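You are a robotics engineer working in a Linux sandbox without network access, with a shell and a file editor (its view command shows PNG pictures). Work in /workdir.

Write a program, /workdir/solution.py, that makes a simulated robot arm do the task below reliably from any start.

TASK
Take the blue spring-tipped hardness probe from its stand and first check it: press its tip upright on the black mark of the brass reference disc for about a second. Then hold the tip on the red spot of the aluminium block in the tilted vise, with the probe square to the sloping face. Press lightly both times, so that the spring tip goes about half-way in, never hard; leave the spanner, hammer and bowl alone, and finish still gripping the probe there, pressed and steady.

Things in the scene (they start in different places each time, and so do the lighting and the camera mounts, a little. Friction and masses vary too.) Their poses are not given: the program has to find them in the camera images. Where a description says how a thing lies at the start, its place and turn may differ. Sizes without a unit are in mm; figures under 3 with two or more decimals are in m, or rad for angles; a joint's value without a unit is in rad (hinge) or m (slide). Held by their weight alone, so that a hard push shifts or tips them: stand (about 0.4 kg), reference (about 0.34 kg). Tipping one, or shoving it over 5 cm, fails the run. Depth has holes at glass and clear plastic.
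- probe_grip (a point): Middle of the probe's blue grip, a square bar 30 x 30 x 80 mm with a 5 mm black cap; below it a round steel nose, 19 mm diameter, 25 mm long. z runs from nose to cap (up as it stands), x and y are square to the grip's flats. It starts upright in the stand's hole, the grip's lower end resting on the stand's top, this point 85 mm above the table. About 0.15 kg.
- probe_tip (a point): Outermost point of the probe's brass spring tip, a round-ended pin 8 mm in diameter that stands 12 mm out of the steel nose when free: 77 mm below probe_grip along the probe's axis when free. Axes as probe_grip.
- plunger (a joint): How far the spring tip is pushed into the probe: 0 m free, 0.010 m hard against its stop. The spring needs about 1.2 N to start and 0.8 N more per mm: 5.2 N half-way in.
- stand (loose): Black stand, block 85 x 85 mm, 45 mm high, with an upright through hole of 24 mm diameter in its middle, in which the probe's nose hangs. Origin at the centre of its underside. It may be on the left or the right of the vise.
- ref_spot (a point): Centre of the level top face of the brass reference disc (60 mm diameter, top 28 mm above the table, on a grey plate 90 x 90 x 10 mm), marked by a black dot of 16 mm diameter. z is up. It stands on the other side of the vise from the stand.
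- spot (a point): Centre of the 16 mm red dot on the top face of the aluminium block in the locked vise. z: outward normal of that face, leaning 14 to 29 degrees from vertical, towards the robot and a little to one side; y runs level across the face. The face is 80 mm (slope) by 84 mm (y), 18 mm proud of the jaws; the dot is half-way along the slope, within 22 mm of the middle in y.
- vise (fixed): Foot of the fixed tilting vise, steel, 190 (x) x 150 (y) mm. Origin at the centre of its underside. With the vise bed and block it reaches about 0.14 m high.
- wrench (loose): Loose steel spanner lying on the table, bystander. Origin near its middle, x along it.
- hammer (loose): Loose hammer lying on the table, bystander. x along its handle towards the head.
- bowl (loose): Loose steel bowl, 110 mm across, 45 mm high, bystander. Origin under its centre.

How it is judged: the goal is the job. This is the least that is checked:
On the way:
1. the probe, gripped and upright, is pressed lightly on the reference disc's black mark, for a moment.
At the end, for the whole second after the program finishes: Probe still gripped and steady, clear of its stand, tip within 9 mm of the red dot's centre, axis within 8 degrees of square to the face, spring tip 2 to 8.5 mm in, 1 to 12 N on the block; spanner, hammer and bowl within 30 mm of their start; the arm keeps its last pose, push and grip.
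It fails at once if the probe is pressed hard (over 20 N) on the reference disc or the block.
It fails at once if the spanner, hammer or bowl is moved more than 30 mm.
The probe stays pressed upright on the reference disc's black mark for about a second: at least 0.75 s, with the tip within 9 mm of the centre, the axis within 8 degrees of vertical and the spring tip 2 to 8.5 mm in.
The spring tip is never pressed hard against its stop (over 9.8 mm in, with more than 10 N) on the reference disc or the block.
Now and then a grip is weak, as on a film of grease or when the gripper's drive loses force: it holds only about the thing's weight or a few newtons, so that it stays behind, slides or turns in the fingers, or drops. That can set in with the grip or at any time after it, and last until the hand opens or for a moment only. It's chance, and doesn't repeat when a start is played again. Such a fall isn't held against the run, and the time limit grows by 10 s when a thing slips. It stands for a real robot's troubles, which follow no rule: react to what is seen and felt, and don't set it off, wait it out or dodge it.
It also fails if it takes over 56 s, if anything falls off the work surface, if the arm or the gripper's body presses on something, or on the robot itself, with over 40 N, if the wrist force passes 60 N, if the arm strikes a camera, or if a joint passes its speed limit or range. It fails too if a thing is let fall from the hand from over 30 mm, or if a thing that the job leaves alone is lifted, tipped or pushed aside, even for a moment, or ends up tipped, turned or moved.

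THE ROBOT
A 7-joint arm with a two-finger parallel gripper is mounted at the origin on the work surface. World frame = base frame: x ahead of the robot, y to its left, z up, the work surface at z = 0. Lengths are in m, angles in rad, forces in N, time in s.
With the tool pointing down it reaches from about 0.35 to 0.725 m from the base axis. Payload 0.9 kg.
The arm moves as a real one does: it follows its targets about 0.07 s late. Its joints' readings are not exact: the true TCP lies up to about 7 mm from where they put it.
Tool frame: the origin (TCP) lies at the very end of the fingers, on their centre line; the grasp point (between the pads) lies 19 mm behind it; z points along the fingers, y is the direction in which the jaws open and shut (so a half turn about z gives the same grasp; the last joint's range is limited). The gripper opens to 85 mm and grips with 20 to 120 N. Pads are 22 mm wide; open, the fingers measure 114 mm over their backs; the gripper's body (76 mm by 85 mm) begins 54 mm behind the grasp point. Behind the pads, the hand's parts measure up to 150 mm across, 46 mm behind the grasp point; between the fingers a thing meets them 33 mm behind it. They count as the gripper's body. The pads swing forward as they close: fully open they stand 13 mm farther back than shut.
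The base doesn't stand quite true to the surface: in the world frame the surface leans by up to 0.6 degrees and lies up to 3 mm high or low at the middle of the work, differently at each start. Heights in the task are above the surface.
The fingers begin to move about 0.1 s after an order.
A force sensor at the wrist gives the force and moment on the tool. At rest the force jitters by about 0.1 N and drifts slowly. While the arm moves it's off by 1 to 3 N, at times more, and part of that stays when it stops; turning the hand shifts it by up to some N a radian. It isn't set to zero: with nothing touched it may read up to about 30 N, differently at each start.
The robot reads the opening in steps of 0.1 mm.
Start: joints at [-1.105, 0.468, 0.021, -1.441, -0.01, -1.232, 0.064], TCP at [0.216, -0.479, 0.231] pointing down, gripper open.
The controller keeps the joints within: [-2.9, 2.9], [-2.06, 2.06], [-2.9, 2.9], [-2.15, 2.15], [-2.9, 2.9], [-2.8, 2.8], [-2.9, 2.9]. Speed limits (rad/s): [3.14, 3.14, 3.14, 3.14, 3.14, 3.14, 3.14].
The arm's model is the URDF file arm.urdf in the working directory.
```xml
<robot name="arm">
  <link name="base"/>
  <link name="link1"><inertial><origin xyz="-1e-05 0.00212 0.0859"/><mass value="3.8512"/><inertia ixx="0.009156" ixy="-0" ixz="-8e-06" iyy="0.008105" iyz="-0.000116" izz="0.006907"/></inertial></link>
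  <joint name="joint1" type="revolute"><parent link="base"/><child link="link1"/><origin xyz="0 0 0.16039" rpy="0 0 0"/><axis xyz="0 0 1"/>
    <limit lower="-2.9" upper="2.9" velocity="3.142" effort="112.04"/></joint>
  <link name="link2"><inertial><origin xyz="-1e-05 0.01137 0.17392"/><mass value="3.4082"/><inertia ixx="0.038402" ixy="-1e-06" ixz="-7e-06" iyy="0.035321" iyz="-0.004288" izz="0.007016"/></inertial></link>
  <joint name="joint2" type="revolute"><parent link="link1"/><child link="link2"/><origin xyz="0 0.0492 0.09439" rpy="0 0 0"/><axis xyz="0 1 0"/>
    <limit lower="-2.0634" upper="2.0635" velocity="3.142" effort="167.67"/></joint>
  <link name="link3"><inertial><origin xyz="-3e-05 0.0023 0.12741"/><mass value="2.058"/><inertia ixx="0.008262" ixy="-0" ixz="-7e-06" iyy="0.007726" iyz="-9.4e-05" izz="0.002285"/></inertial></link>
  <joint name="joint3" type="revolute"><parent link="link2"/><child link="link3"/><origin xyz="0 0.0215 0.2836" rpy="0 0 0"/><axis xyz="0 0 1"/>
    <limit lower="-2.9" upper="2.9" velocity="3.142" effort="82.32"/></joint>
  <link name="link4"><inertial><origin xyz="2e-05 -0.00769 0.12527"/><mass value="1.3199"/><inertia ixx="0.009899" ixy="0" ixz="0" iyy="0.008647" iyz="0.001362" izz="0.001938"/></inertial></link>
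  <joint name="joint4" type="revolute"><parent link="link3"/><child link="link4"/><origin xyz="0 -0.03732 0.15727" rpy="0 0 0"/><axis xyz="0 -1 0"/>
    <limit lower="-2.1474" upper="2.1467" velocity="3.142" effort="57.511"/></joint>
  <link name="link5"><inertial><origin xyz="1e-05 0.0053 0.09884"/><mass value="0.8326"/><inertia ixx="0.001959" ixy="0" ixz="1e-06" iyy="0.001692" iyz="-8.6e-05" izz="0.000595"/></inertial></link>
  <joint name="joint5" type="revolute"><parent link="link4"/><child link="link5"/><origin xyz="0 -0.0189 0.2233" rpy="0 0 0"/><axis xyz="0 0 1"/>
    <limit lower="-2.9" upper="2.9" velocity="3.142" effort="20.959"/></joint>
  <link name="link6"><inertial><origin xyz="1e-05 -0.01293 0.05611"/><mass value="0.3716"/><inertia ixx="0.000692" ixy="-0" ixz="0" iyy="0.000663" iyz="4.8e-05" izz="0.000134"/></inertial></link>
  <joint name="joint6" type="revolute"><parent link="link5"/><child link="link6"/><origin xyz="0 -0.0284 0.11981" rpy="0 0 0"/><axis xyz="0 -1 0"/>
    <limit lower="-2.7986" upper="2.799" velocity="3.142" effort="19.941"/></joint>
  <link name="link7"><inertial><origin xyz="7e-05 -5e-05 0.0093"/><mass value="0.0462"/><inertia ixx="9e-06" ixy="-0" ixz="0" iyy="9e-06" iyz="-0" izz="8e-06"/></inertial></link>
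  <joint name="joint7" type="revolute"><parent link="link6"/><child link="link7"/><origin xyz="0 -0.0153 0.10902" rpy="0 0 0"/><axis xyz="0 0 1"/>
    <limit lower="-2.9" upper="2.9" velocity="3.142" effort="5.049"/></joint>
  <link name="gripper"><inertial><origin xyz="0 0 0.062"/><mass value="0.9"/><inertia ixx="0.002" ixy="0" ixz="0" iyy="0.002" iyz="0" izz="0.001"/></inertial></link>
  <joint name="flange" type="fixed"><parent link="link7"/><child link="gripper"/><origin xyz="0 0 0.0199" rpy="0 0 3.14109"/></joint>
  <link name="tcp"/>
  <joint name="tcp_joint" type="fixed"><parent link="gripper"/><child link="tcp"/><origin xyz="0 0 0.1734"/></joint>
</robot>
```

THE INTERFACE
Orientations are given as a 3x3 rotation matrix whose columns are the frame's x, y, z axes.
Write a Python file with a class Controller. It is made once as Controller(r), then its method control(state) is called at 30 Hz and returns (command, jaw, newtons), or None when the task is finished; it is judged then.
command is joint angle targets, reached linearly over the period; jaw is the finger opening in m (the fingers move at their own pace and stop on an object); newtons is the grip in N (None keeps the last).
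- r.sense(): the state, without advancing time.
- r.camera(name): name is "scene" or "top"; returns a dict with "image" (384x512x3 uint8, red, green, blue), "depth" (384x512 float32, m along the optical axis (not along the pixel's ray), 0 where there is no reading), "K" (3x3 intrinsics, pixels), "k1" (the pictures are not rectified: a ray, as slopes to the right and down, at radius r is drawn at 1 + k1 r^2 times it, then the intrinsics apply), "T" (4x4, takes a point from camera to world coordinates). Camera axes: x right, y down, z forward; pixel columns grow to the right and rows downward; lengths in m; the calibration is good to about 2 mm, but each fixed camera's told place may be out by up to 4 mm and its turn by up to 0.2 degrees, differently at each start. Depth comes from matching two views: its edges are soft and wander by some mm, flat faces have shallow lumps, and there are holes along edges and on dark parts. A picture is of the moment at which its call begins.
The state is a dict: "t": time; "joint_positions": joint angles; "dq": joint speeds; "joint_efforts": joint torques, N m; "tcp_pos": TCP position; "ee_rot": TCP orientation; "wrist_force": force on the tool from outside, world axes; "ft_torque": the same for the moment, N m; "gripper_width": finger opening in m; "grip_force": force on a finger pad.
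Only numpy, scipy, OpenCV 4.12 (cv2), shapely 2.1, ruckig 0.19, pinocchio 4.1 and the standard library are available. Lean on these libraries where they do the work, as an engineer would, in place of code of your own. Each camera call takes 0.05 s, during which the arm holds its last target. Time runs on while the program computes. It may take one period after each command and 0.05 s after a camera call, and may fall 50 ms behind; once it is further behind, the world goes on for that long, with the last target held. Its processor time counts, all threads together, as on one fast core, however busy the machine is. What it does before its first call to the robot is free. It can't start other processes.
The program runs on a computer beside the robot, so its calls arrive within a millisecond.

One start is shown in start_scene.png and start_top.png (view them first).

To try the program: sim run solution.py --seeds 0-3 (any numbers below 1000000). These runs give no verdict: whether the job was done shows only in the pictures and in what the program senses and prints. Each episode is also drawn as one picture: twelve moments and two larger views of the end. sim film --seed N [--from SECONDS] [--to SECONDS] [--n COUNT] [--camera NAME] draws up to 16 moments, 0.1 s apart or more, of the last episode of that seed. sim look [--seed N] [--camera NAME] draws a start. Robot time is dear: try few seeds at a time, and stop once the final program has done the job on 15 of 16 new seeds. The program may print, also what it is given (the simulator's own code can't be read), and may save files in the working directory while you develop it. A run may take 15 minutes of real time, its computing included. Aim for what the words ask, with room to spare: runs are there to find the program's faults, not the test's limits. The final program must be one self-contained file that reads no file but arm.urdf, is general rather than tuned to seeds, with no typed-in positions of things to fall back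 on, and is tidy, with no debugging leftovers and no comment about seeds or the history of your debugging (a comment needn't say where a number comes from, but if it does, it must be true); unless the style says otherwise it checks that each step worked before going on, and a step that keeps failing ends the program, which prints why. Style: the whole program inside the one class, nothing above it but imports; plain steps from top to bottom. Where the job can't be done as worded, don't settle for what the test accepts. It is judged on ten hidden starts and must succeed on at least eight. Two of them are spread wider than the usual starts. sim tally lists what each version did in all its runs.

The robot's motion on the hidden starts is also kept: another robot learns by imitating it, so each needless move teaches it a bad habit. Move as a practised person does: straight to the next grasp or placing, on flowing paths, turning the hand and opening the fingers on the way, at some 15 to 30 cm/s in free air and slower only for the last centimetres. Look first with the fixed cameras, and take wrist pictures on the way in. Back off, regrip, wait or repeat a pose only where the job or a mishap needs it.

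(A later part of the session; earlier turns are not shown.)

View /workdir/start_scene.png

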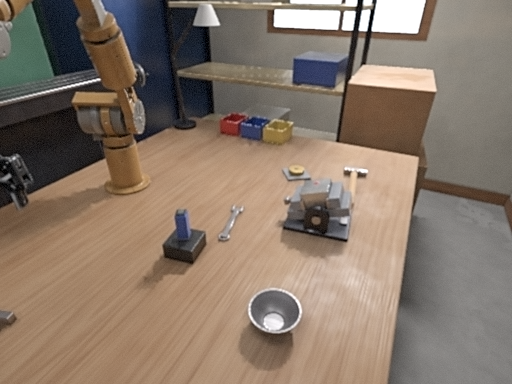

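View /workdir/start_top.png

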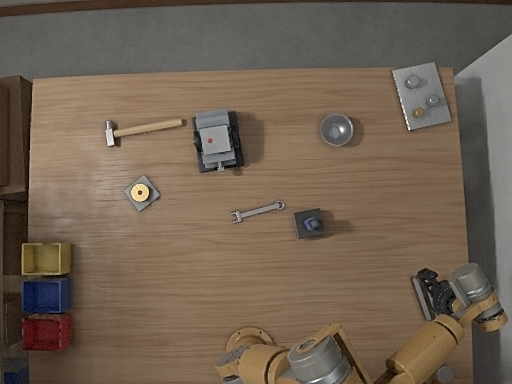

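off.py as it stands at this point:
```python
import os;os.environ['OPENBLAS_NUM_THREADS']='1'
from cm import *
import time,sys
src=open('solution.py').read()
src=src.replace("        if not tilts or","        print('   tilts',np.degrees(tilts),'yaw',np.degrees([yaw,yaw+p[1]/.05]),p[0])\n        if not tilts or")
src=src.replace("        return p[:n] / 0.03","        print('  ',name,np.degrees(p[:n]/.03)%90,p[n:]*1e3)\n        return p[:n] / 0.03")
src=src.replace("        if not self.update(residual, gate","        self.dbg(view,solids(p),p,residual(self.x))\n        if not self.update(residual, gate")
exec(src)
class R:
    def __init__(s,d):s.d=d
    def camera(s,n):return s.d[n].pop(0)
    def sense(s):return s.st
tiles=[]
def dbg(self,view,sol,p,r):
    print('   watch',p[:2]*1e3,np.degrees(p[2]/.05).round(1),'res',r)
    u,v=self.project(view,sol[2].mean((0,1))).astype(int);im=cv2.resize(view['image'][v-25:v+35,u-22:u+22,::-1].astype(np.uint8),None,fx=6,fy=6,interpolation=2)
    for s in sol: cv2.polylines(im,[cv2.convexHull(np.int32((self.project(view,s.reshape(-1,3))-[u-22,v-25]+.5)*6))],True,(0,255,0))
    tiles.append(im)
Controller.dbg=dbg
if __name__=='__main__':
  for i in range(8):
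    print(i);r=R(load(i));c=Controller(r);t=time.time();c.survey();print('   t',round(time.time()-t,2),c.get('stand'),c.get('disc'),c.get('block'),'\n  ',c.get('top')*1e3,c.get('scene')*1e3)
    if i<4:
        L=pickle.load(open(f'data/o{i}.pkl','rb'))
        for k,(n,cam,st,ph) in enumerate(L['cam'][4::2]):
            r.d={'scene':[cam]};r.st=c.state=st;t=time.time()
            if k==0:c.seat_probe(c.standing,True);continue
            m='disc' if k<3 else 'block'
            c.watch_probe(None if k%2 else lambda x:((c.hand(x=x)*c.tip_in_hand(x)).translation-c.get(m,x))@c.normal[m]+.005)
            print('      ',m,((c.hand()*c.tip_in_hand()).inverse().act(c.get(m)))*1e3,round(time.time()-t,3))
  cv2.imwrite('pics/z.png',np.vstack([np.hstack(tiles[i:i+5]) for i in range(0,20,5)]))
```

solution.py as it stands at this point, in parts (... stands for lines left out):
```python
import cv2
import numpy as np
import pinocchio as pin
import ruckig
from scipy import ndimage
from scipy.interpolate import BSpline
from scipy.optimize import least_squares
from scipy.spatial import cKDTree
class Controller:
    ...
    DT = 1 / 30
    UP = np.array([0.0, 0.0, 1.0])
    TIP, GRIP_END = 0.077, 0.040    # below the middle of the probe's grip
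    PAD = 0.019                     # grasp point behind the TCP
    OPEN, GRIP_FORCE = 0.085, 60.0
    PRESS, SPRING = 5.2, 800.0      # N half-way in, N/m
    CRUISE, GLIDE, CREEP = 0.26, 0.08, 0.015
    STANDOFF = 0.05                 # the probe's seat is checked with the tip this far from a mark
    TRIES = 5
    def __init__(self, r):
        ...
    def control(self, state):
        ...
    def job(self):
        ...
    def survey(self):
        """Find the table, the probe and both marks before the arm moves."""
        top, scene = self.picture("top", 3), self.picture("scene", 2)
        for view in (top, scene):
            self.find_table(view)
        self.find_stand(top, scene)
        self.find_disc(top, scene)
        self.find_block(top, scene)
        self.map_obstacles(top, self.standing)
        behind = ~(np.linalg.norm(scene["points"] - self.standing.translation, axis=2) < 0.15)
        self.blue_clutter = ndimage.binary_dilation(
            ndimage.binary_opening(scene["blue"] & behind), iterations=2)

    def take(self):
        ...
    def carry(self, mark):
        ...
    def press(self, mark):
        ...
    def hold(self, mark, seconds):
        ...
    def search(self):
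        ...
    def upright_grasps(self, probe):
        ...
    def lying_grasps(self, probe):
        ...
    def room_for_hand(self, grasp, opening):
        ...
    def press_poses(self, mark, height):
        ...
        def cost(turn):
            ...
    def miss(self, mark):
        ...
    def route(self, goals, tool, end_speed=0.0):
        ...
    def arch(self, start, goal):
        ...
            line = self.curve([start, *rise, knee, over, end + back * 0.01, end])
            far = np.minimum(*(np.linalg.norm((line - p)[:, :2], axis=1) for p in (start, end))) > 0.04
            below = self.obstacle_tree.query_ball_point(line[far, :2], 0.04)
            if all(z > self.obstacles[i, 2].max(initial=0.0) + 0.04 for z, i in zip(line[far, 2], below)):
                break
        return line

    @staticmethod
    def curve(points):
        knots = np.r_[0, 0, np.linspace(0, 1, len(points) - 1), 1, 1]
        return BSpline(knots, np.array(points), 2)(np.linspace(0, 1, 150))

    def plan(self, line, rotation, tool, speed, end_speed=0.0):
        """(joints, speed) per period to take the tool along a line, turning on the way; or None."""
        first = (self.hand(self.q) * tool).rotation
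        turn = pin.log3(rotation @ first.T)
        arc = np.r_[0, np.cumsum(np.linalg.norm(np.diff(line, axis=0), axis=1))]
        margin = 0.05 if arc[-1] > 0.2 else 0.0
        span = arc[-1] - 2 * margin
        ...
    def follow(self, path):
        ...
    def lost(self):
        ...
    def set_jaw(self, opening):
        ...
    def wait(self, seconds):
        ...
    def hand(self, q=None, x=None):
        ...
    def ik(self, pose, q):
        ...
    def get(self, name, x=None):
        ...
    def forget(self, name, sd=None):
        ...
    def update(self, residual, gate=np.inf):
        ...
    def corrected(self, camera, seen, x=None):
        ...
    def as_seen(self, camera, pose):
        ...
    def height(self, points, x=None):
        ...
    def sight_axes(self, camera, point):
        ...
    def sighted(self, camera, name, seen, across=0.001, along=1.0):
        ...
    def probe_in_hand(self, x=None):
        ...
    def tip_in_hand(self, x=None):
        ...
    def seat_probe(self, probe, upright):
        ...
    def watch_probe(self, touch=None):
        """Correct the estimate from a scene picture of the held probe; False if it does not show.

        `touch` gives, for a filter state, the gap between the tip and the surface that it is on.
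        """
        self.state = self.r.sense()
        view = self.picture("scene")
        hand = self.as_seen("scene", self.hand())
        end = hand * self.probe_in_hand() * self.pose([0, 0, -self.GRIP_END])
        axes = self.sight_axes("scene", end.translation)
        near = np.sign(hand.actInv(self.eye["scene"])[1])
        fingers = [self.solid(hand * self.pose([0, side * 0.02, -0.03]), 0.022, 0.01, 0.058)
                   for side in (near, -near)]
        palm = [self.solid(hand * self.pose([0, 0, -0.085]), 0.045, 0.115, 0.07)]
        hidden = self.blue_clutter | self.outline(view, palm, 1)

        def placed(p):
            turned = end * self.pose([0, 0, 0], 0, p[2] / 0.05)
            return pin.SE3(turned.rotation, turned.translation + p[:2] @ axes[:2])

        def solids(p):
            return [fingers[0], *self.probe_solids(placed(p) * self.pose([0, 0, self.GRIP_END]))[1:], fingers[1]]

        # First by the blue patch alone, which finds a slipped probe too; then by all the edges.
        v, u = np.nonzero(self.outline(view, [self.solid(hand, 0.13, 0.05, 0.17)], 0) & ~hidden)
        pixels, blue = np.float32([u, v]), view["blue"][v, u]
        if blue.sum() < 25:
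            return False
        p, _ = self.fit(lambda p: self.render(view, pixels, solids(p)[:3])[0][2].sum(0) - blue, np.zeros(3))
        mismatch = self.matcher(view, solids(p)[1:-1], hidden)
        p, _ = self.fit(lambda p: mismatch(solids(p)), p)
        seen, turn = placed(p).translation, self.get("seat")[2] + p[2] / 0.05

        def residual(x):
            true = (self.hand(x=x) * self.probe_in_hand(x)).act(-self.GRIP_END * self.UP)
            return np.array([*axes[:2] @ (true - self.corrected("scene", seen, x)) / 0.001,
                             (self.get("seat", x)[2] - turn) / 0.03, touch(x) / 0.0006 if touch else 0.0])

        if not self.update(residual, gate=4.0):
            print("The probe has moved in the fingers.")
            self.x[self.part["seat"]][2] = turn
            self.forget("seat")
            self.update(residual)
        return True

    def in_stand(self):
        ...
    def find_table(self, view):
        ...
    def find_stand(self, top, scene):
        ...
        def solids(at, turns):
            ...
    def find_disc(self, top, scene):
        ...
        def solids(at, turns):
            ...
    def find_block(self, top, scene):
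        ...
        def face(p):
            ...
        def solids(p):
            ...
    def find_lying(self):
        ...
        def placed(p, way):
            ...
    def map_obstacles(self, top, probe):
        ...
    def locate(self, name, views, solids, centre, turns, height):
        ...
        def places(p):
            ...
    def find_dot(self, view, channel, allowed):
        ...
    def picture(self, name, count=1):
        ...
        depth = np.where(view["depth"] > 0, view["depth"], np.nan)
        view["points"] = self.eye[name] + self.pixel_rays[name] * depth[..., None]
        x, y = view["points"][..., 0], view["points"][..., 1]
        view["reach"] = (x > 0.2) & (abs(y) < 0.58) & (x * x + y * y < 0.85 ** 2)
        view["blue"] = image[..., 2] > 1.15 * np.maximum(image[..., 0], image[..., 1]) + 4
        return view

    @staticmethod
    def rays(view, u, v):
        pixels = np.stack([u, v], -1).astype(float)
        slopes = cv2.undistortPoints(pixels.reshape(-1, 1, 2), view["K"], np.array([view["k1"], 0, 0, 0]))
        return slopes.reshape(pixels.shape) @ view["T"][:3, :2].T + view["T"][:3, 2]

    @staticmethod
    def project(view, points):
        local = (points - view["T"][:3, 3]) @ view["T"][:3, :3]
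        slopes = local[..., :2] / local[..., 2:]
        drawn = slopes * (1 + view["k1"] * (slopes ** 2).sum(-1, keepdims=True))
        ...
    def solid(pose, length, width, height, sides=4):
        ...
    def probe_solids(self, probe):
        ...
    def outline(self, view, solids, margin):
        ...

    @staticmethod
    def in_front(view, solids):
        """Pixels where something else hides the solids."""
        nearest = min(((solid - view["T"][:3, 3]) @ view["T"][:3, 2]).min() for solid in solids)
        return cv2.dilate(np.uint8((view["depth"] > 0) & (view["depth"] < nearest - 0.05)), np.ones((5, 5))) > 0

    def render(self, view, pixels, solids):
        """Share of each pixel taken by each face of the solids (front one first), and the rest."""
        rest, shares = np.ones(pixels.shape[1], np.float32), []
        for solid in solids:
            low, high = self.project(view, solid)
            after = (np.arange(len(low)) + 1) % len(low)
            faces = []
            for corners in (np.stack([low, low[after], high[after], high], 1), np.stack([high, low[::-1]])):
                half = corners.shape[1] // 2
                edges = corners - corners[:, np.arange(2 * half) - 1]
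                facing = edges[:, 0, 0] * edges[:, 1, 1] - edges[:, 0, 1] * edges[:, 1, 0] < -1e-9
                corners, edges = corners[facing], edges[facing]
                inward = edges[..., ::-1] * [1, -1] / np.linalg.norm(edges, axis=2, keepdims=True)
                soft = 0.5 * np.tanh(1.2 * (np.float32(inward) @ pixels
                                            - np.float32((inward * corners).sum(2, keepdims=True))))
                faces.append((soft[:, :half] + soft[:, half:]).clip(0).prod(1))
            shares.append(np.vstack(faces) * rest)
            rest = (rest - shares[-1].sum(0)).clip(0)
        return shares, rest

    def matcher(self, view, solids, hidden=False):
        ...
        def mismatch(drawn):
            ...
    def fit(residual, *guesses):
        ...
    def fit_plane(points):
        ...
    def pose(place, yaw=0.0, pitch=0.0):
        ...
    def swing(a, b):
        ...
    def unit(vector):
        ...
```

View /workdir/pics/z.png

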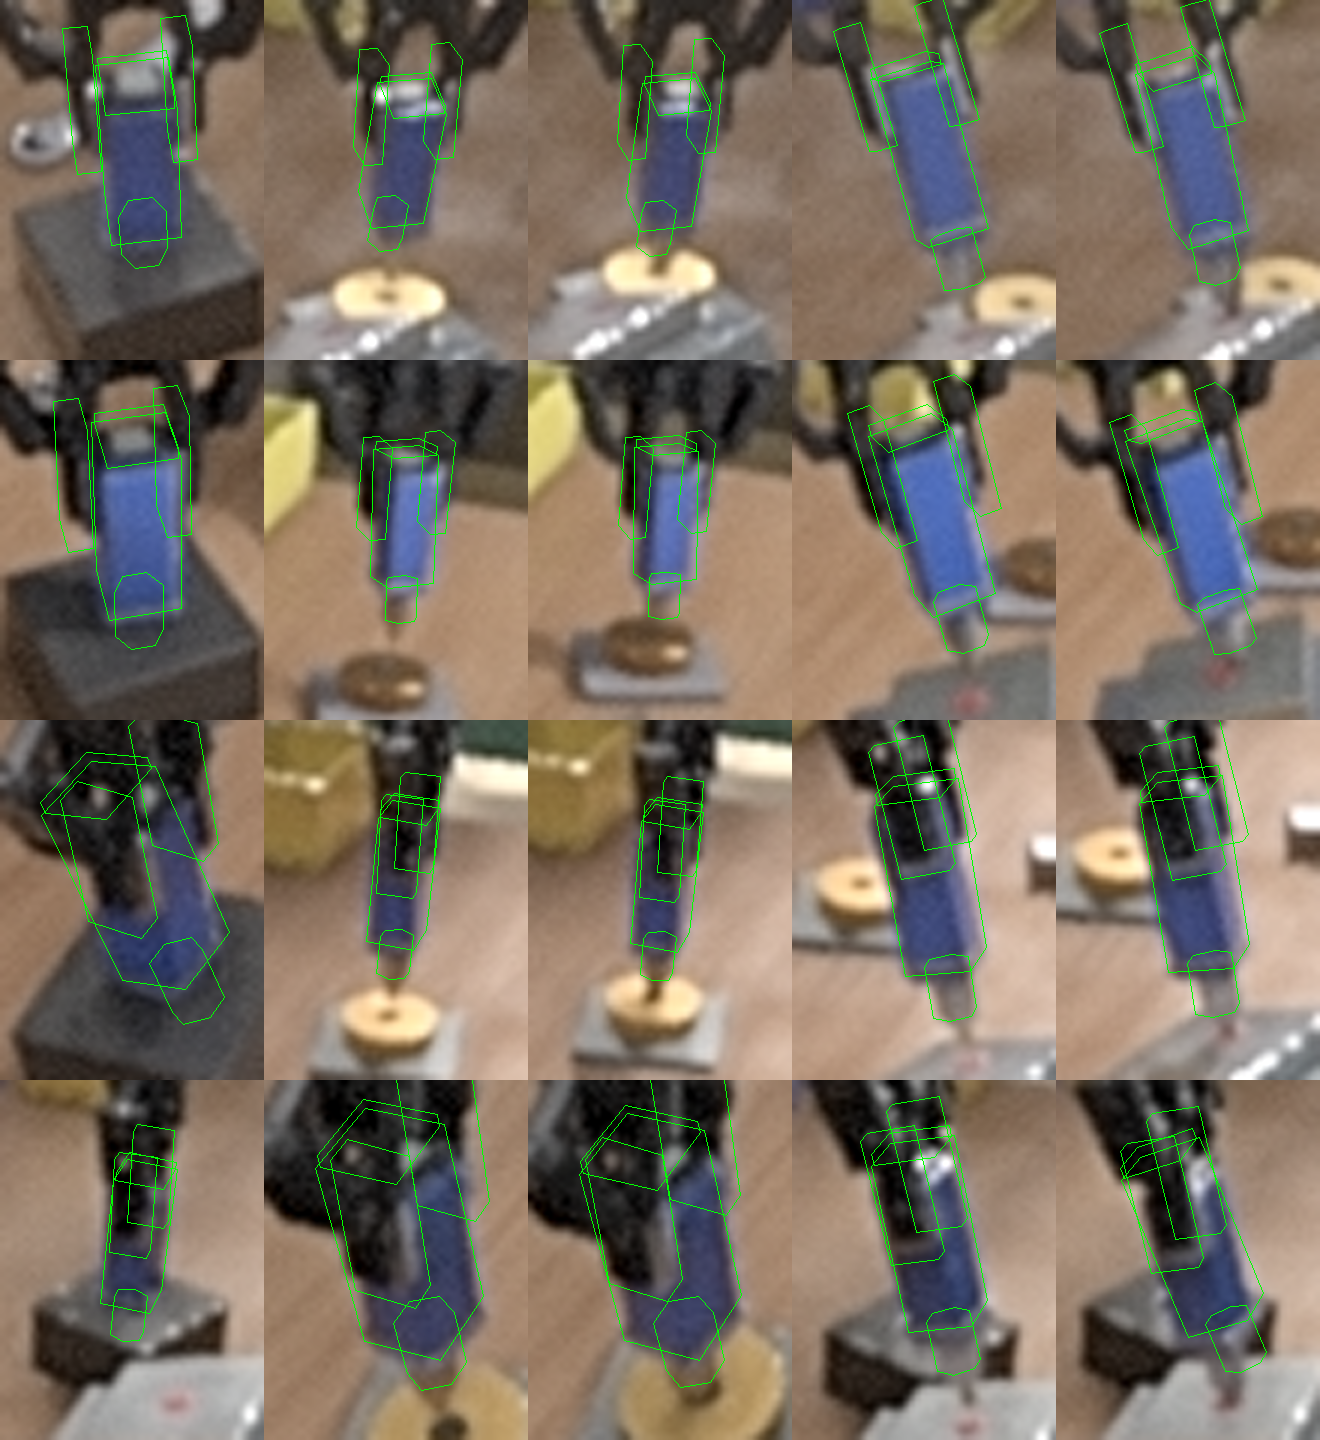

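```bash
cd /workdir; cat > ed.py <<'E'
def sub(a,b,new,f='solution.py'):
    s=open(f).read();i=s.index(a);j=s.index(b,i);open(f,'w').write(s[:i]+new+s[j:])
def rep(a,new,f='solution.py'):
    s=open(f).read();assert s.count(a)==1,(a,s.count(a));open(f,'w').write(s.replace(a,new))
E
python - <<'E'
from ed import *
sub('        behind = ~(','    def take(','''        probe = self.outline(scene, self.probe_solids(self.as_seen("scene", self.standing))[:3], 3)
        self.backdrop = self.blueness(cv2.inpaint(np.uint8(scene["image"]), np.uint8(probe), 2, cv2.INPAINT_NS))

''')
sub('        near = np.sign(','        seen, turn = placed','''        near = np.sign(hand.actInv(self.eye["scene"])[1])
        fingers = [self.solid(hand * self.pose([0, side * 0.019, -0.03]), 0.022, 0.008, 0.056)
                   for side in (near, -near)]
        palm = self.outline(view, [self.solid(hand * self.pose([0, 0, -0.04]), 0.03, 0.08, 0.0),
                                   self.solid(hand * self.pose([0, 0, -0.095]), 0.04, 0.125, 0.06)], 1)
        blueness = self.blueness(view["image"])

        def placed(p):
            turned = end * self.pose([0, 0, 0], 0, p[2] / 0.05)
            return pin.SE3(turned.rotation, turned.translation + p[:2] @ axes[:2])

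        def solids(p):
            shift = p[3:] @ axes[:2]
            return [fingers[0] + shift, *self.probe_solids(placed(p) * self.pose([0, 0, self.GRIP_END]))[1:],
                    fingers[1] + shift]

        # First by the blue patch alone, which finds a slipped probe too; then against the backdrop.
        v, u = np.nonzero(self.outline(view, [self.solid(hand, 0.13, 0.05, 0.17)], 0) & ~palm & (self.backdrop < 15))
        pixels, blue = np.float32([u, v]), view["blue"][v, u]
        if blue.sum() < 25:
            return False
        shade = np.percentile(blueness[v, u][blue], 70)
        p, _ = self.fit(lambda p: self.render(view, pixels, solids(np.r_[p, 0, 0])[:3])[0][2].sum(0) - blue, np.zeros(3))
        p = np.r_[p, 0, 0]
        v, u = np.nonzero(self.outline(view, solids(p)[2:4], 5) & ~palm & ~self.in_front(view, solids(p)))
        pixels = np.float32([u, v])

        def mismatch(p):
            (_, _, grip, nose, _), rest = self.render(view, pixels, solids(p), SOFT)
            basis = np.vstack([shade * grip.sum(0), shade * grip, 30 * nose.sum(0), rest * self.backdrop[v, u], 10 * rest])
            error = blueness[v, u] - basis[0] - basis[-2]
            error = error - basis.T @ np.linalg.solve(basis @ basis.T + 3 * shade ** 2 * np.eye(len(basis)), basis @ error)
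            return np.r_[error / (1 + (error / 15) ** 2) ** 0.25, p[3:] * 5000]

        p, _ = self.fit(mismatch, p)
''')
rep('def render(self, view, pixels, solids):','def render(self, view, pixels, solids, blur=0.8):')
rep('''np.tanh(1.2 * (np.float32(inward) @ pixels
                                            - np.float32((inward * corners).sum(2, keepdims=True))))''','''np.tanh((np.float32(inward) @ pixels
                                      - np.float32((inward * corners).sum(2, keepdims=True))) / blur)''')
rep('''    @staticmethod
    def rays(''','''    @staticmethod
    def blueness(image):
        return np.float32(image[..., 2]) - image[..., 0]

    @staticmethod
    def rays(''')
rep('exec(src)','''src=src.replace("                tilts.append(","                print('    yslope',np.degrees(np.linalg.lstsq(np.c_[x[on],y[on],x[on]*0+1],z[on],rcond=None)[0][1]),z[on].mean())\\n                tilts.append(")
src=src.replace("        self.dbg(","        self.err=(v,u,mismatch(p)[:-2]);self.dbg(")
SOFT=float(os.environ.get('SOFT',1.4))
exec(src)''','off.py')
rep('    tiles.append(im)','''    b=self.blueness(view['image']);e=b*0;e[self.err[0],self.err[1]]=self.err[2]*3
    g=[cv2.resize(np.uint8((128+1.4*a[v-25:v+35,u-22:u+22]).clip(0,255)),None,fx=3,fy=3,interpolation=0)[...,None].repeat(3,2) for a in(b,e)]
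    tiles.append(np.hstack([im,np.vstack(g)]))''','off.py')
E
python off.py | grep -v -e '^   t ' -e '^   \[' -e '^   stand' -e '^   disc'
```

View /workdir/pics/z.png

```text
0
    yslope 1.02327554600883 -0.0006924372715323002
    yslope -1.2384963434132532 -0.00224295439092386
   tilts [26.4884 24.9205] yaw [-28.5009 -18.9507] -0.018082552440717485
   watch [3.3974 1.036 ] 38.5 res [ -3.5482  -0.818  -22.4244   0.    ]
The probe has moved in the fingers.
   watch [-9.021   2.2341] -40.8 res [ 8.9906 -2.0692 23.7464  0.    ]
The probe has moved in the fingers.
       disc [ -5.379    2.8645 -16.2743] 0.077
   watch [ 0.9841 -0.5798] 3.5 res [-1.0486  0.787  -2.0184 13.3725]
       disc [-13.7865   5.7197   4.9561] 0.07
   watch [1.0722 2.4405] 5.3 res [-1.1575 -2.3287 -3.1015  0.    ]
       block [-11.3843   7.1876  -7.8452] 0.073
   watch [-4.2952  3.2684] -15.6 res [ 4.2269 -3.1826  9.097  -0.7084]
The probe has moved in the fingers.
       block [-31.0672   7.4429   9.5998] 0.05
1
    yslope 0.08627797183674998 0.00025792701764346685
    yslope -0.9958988949426119 0.00041813716000109745
   tilts [15.9506 19.8471] yaw [17.2101 18.3141] 0.0035366663877642265
   watch [0.7936 8.7797] 10.2 res [-0.8926 -8.6664 -5.9243  0.    ]
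The probe has moved in the fingers.
   watch [-1.1228 -1.9708] -2.7 res [1.0579 2.1282 1.5657 0.    ]
       disc [ 10.4738   5.3766 -25.7467] 0.066
   watch [0.002  0.1218] -0.4 res [-0.0673  0.0375  0.2116 15.0317]
       disc [-8.6392 12.0722  3.5875] 0.057
   watch [-1.6797  0.0039] -4.6 res [1.6779 0.052  2.6793 0.    ]
       block [ -1.9786   8.7561 -16.84  ] 0.074
   watch [-0.9628  0.643 ] -4.7 res [ 0.9821 -0.6061  2.7173  5.0136]
       block [-6.4008  9.0864  3.9756] 0.067
2
    yslope 1.435066537981569 6.309988228941819e-05
    yslope 0.877060407363048 0.0010668834410982855
   tilts [20.9985 24.5605] yaw [-14.5323 -20.5818] -0.009219343404809132
   watch [-2.7462  5.5066] 8.1 res [ 2.7634 -5.4954 -4.7218  0.    ]
The probe has moved in the fingers.
   watch [-2.8352 -0.3145] -8.0 res [2.8398 0.285  4.6605 0.    ]
       disc [  5.4144   1.8907 -16.5211] 0.07
   watch [-0.1627  0.4458] -3.8 res [ 0.1721 -0.4759  2.2323 12.6837]
       disc [ 0.0861 12.1621  4.4999] 0.072
   watch [-0.1212 -0.7288] -5.5 res [0.2601 0.4787 3.226  0.    ]
       block [ -1.9084  10.2707 -11.8972] 0.074
   watch [-0.6223 -0.1088] -4.7 res [ 0.7543 -0.1234  2.7213  7.2985]
       block [-3.4474 10.5892  5.2848] 0.069
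3
    yslope -0.43380230789637375 -0.00046954089720390596
    yslope -2.1100633464804046 0.0006447586829707401
   tilts [17.9642 18.429 ] yaw [-0.3397  3.0776] 0.0035657200435422493
   watch [-1.7259  6.1196] 1.5 res [ 1.734  -6.0712 -0.8811  0.    ]
   watch [-6.2157 -1.5591] 2.9 res [ 6.2654  1.5484 -1.6926  0.    ]
       disc [ -3.6339   4.2995 -13.4377] 0.077
   watch [-0.9905 -0.2883] 2.0 res [ 1.0701  0.2434 -1.1356 -3.6132]
       disc [-3.3151  2.9602  5.2372] 0.075
   watch [-1.8736  4.4453] -0.1 res [ 1.9431 -4.53    0.0661  0.    ]
       block [  0.587    5.987  -14.4824] 0.065
   watch [0.2096 2.2676] 1.1 res [-0.0679 -2.4617 -0.6335  4.727 ]
       block [0.8684 7.0959 4.601 ] 0.072
4
    yslope -1.0107836631308578 -0.0007710642991763104
    yslope -0.69088585562618 0.0006869490021404335
   tilts [22.6792 23.6805] yaw [-14.4442 -15.9959] 0.005820782193559492
5
    yslope -0.0862113380201346 -0.0006147762915122286
    yslope -0.5669427980577724 -0.00026690753828968825
   tilts [12.5311 13.8415] yaw [-3.2455 -8.3115] 0.005273243928687936
6
    yslope 1.0893847718377347 -0.0008472955391169346
    yslope 1.258412959367753 0.00037268739340663243
   tilts [28.5893 30.373 ] yaw [-2.4465 -4.9348] -0.004979873219826392
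7
    yslope 2.224706096638195 -0.0011861096357736185
    yslope 1.1755396805644858 -0.0020348368563660947
   tilts [19.3269 17.4908] yaw [-19.6874 -10.9115] -0.016358438858137564
```

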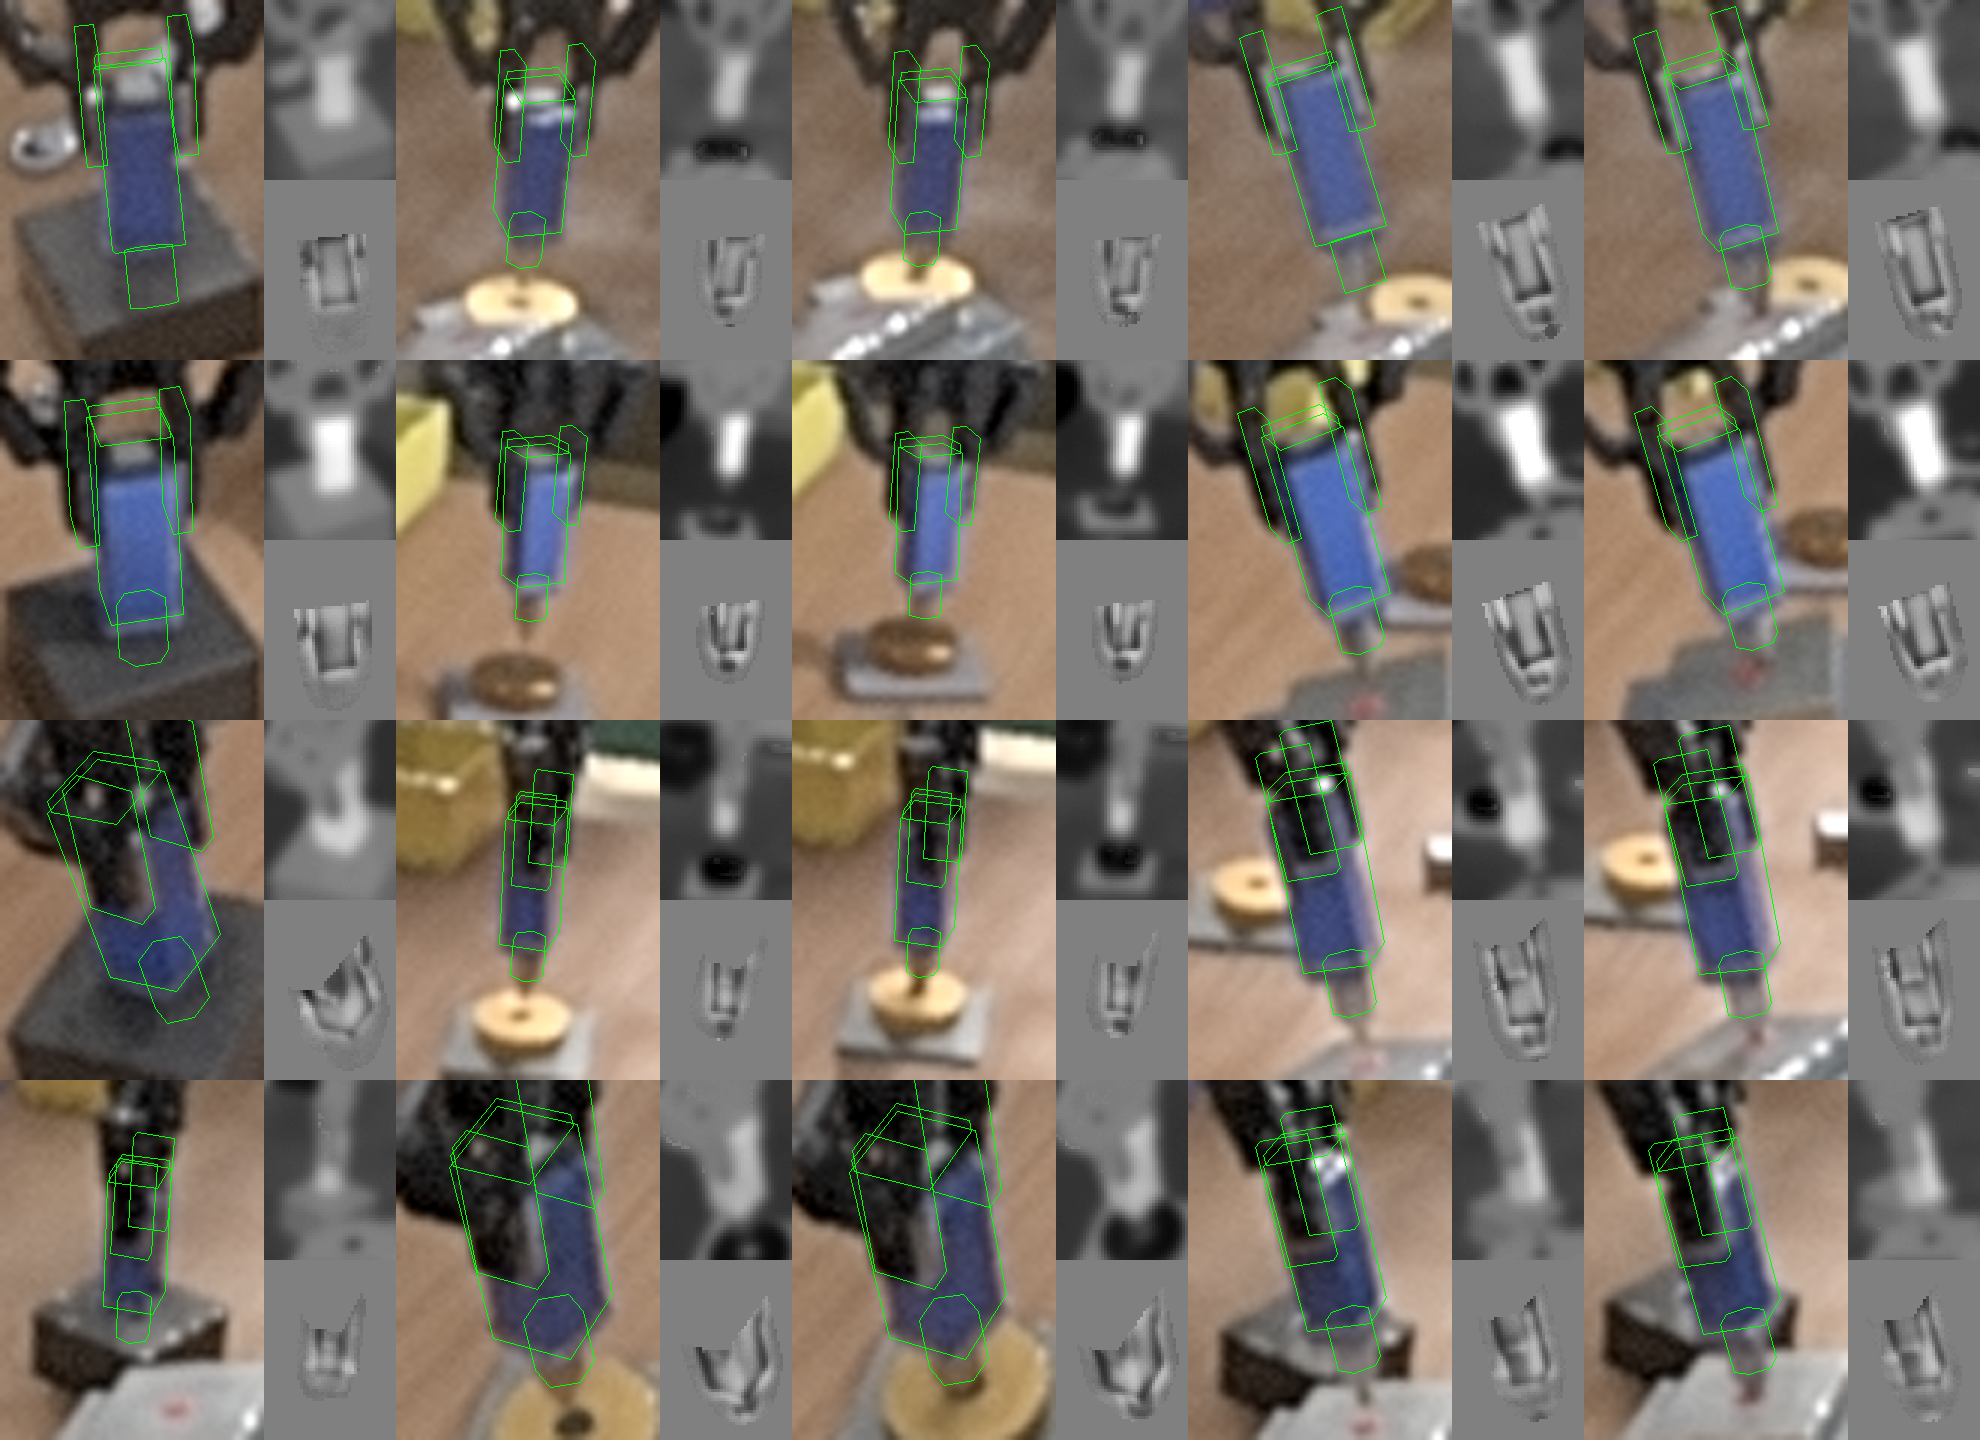

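```bash
cd /workdir; cat > sh.py <<'E'
from off import *
import io,contextlib
T=[]
for i in range(8):
    d=load(i);c=Controller(R(load(i)))
    with contextlib.redirect_stdout(io.StringIO()) as o:c.survey()
    ys=np.radians(float(o.getvalue().split('stand [')[1].split(']')[0].split()[1]))
    c.r=R(d);row=[]
    for n in('scene','top'):
        v=c.picture(n,3);P=c.as_seen(n,c.standing);ax=c.sight_axes(n,P.translation)[:2]
        def sol(p):
            Q=pin.SE3(P.rotation,P.translation+p[:2]@ax);G=Q*c.pose([0,0,0],p[7]/.03)
            return [c.solid(G*c.pose([0,0,.0455+p[6]]),.018+p[9],.018+p[9],0),c.solid(G*c.pose([0,0,.0425+p[6]/2+p[4]/2]),.028+p[5],.028+p[5],.005+p[6]-p[4]),c.solid(G*c.pose([0,0,(p[3]+p[4])/2]),.03+p[2],.03+p[2],.08-p[3]+p[4]),c.solid(c.pose(Q.translation-.0625*c.UP,ys),.085+p[8],.085+p[8],.045)]
        m=c.matcher(v,sol(np.zeros(10)));p,_=c.fit(lambda p:m(sol(p)),np.zeros(10));p,_=c.fit(lambda p:m(sol(p)),p);print(i,n,(p*1e3).round(1))
        if i in(0,1,2,3,4):
            u,w=c.project(v,P.translation-.02*c.UP).astype(int);h=40 if n=='scene' else 22;im=cv2.resize(np.uint8(np.sqrt(v['image'][w-h:w+h,u-22:u+22,::-1])*15.9),None,fx=9,fy=9,interpolation=2)
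            for s in sol(np.r_[p[:2],np.zeros(8)])[2:]:
                for ring in s:cv2.polylines(im,[np.int32((c.project(v,ring)-[u-22,w-h]+.5)*9)],True,(0,255,0))
            row.append(im)
    if row:T.append(np.vstack(row))
cv2.imwrite('pics/z.png',np.hstack(T))
E
echo "shift shift width bottom top capw captop yaw standw window"; python sh.py
```

View /workdir/pics/z.png

```text
shift shift width bottom top capw captop yaw standw window
0 scene [ 0.5 -0.5 -4.1  8.1 -4.  -5.8  1.8  3.  -2.2 -4.4]
0 top [  0.5  -0.5   1.7   9.3 -16.5  -3.7  -2.2   1.5  -2.4  -3. ]
1 scene [ 0.7 -0.4 -3.2  7.4 -2.2 -4.6  1.2  1.5 -3.4 -2.9]
1 top [  0.3   0.3   7.4 -25.1 -25.3   1.2   7.1   9.7  -1.   -5.1]
2 scene [-0.4 -0.3 -3.5  7.2 -3.1 -5.1  1.2 -0.9 -2.1 -3.4]
2 top [ -0.3   0.2   0.1   1.4 -16.6  -3.9   1.8  -3.8  -2.1  -3.3]
3 scene [-0.1 -1.6 -1.4  5.1  1.3  0.5  3.2 -0.4 -3.6 -8.9]
3 top [ -0.6   1.   -4.6 -97.6 -81.2  -1.5   5.6  -3.4  -0.4  -3.3]
4 scene [ 0.4 -0.4 -3.1 -7.  -8.5 -5.1  1.7 -5.6 -1.1 -3.6]
4 top [ -0.5   0.4  -0.6   2.1 -15.   -4.1   4.5  -6.8  -1.1  -3.5]
5 scene [ 0.4 -0.  -2.5  7.3 -1.1 -4.8  1.1 -0.3 -1.8 -4.2]
5 top [  0.6   0.8  -0.6  -9.9 -49.6  -0.9   3.4   2.   -2.5  -3.2]
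6 scene [ -0.1  -1.5  -2.1  -0.1   0.7 -13.2   3.   -2.2  -3.5   0.4]
6 top [ -0.2  -0.8   0.6   7.7 -11.6  -4.8   6.4  -0.5  -1.6  -3.4]
7 scene [ 0.8 -1.1 -2.1  1.9 -2.4 -0.9  1.8 -1.8 -2.9 -2.1]
7 top [  0.    0.    2.   -8.   -7.3  -0.2  -2.4 -11.9  -2.2  -3.3]
```

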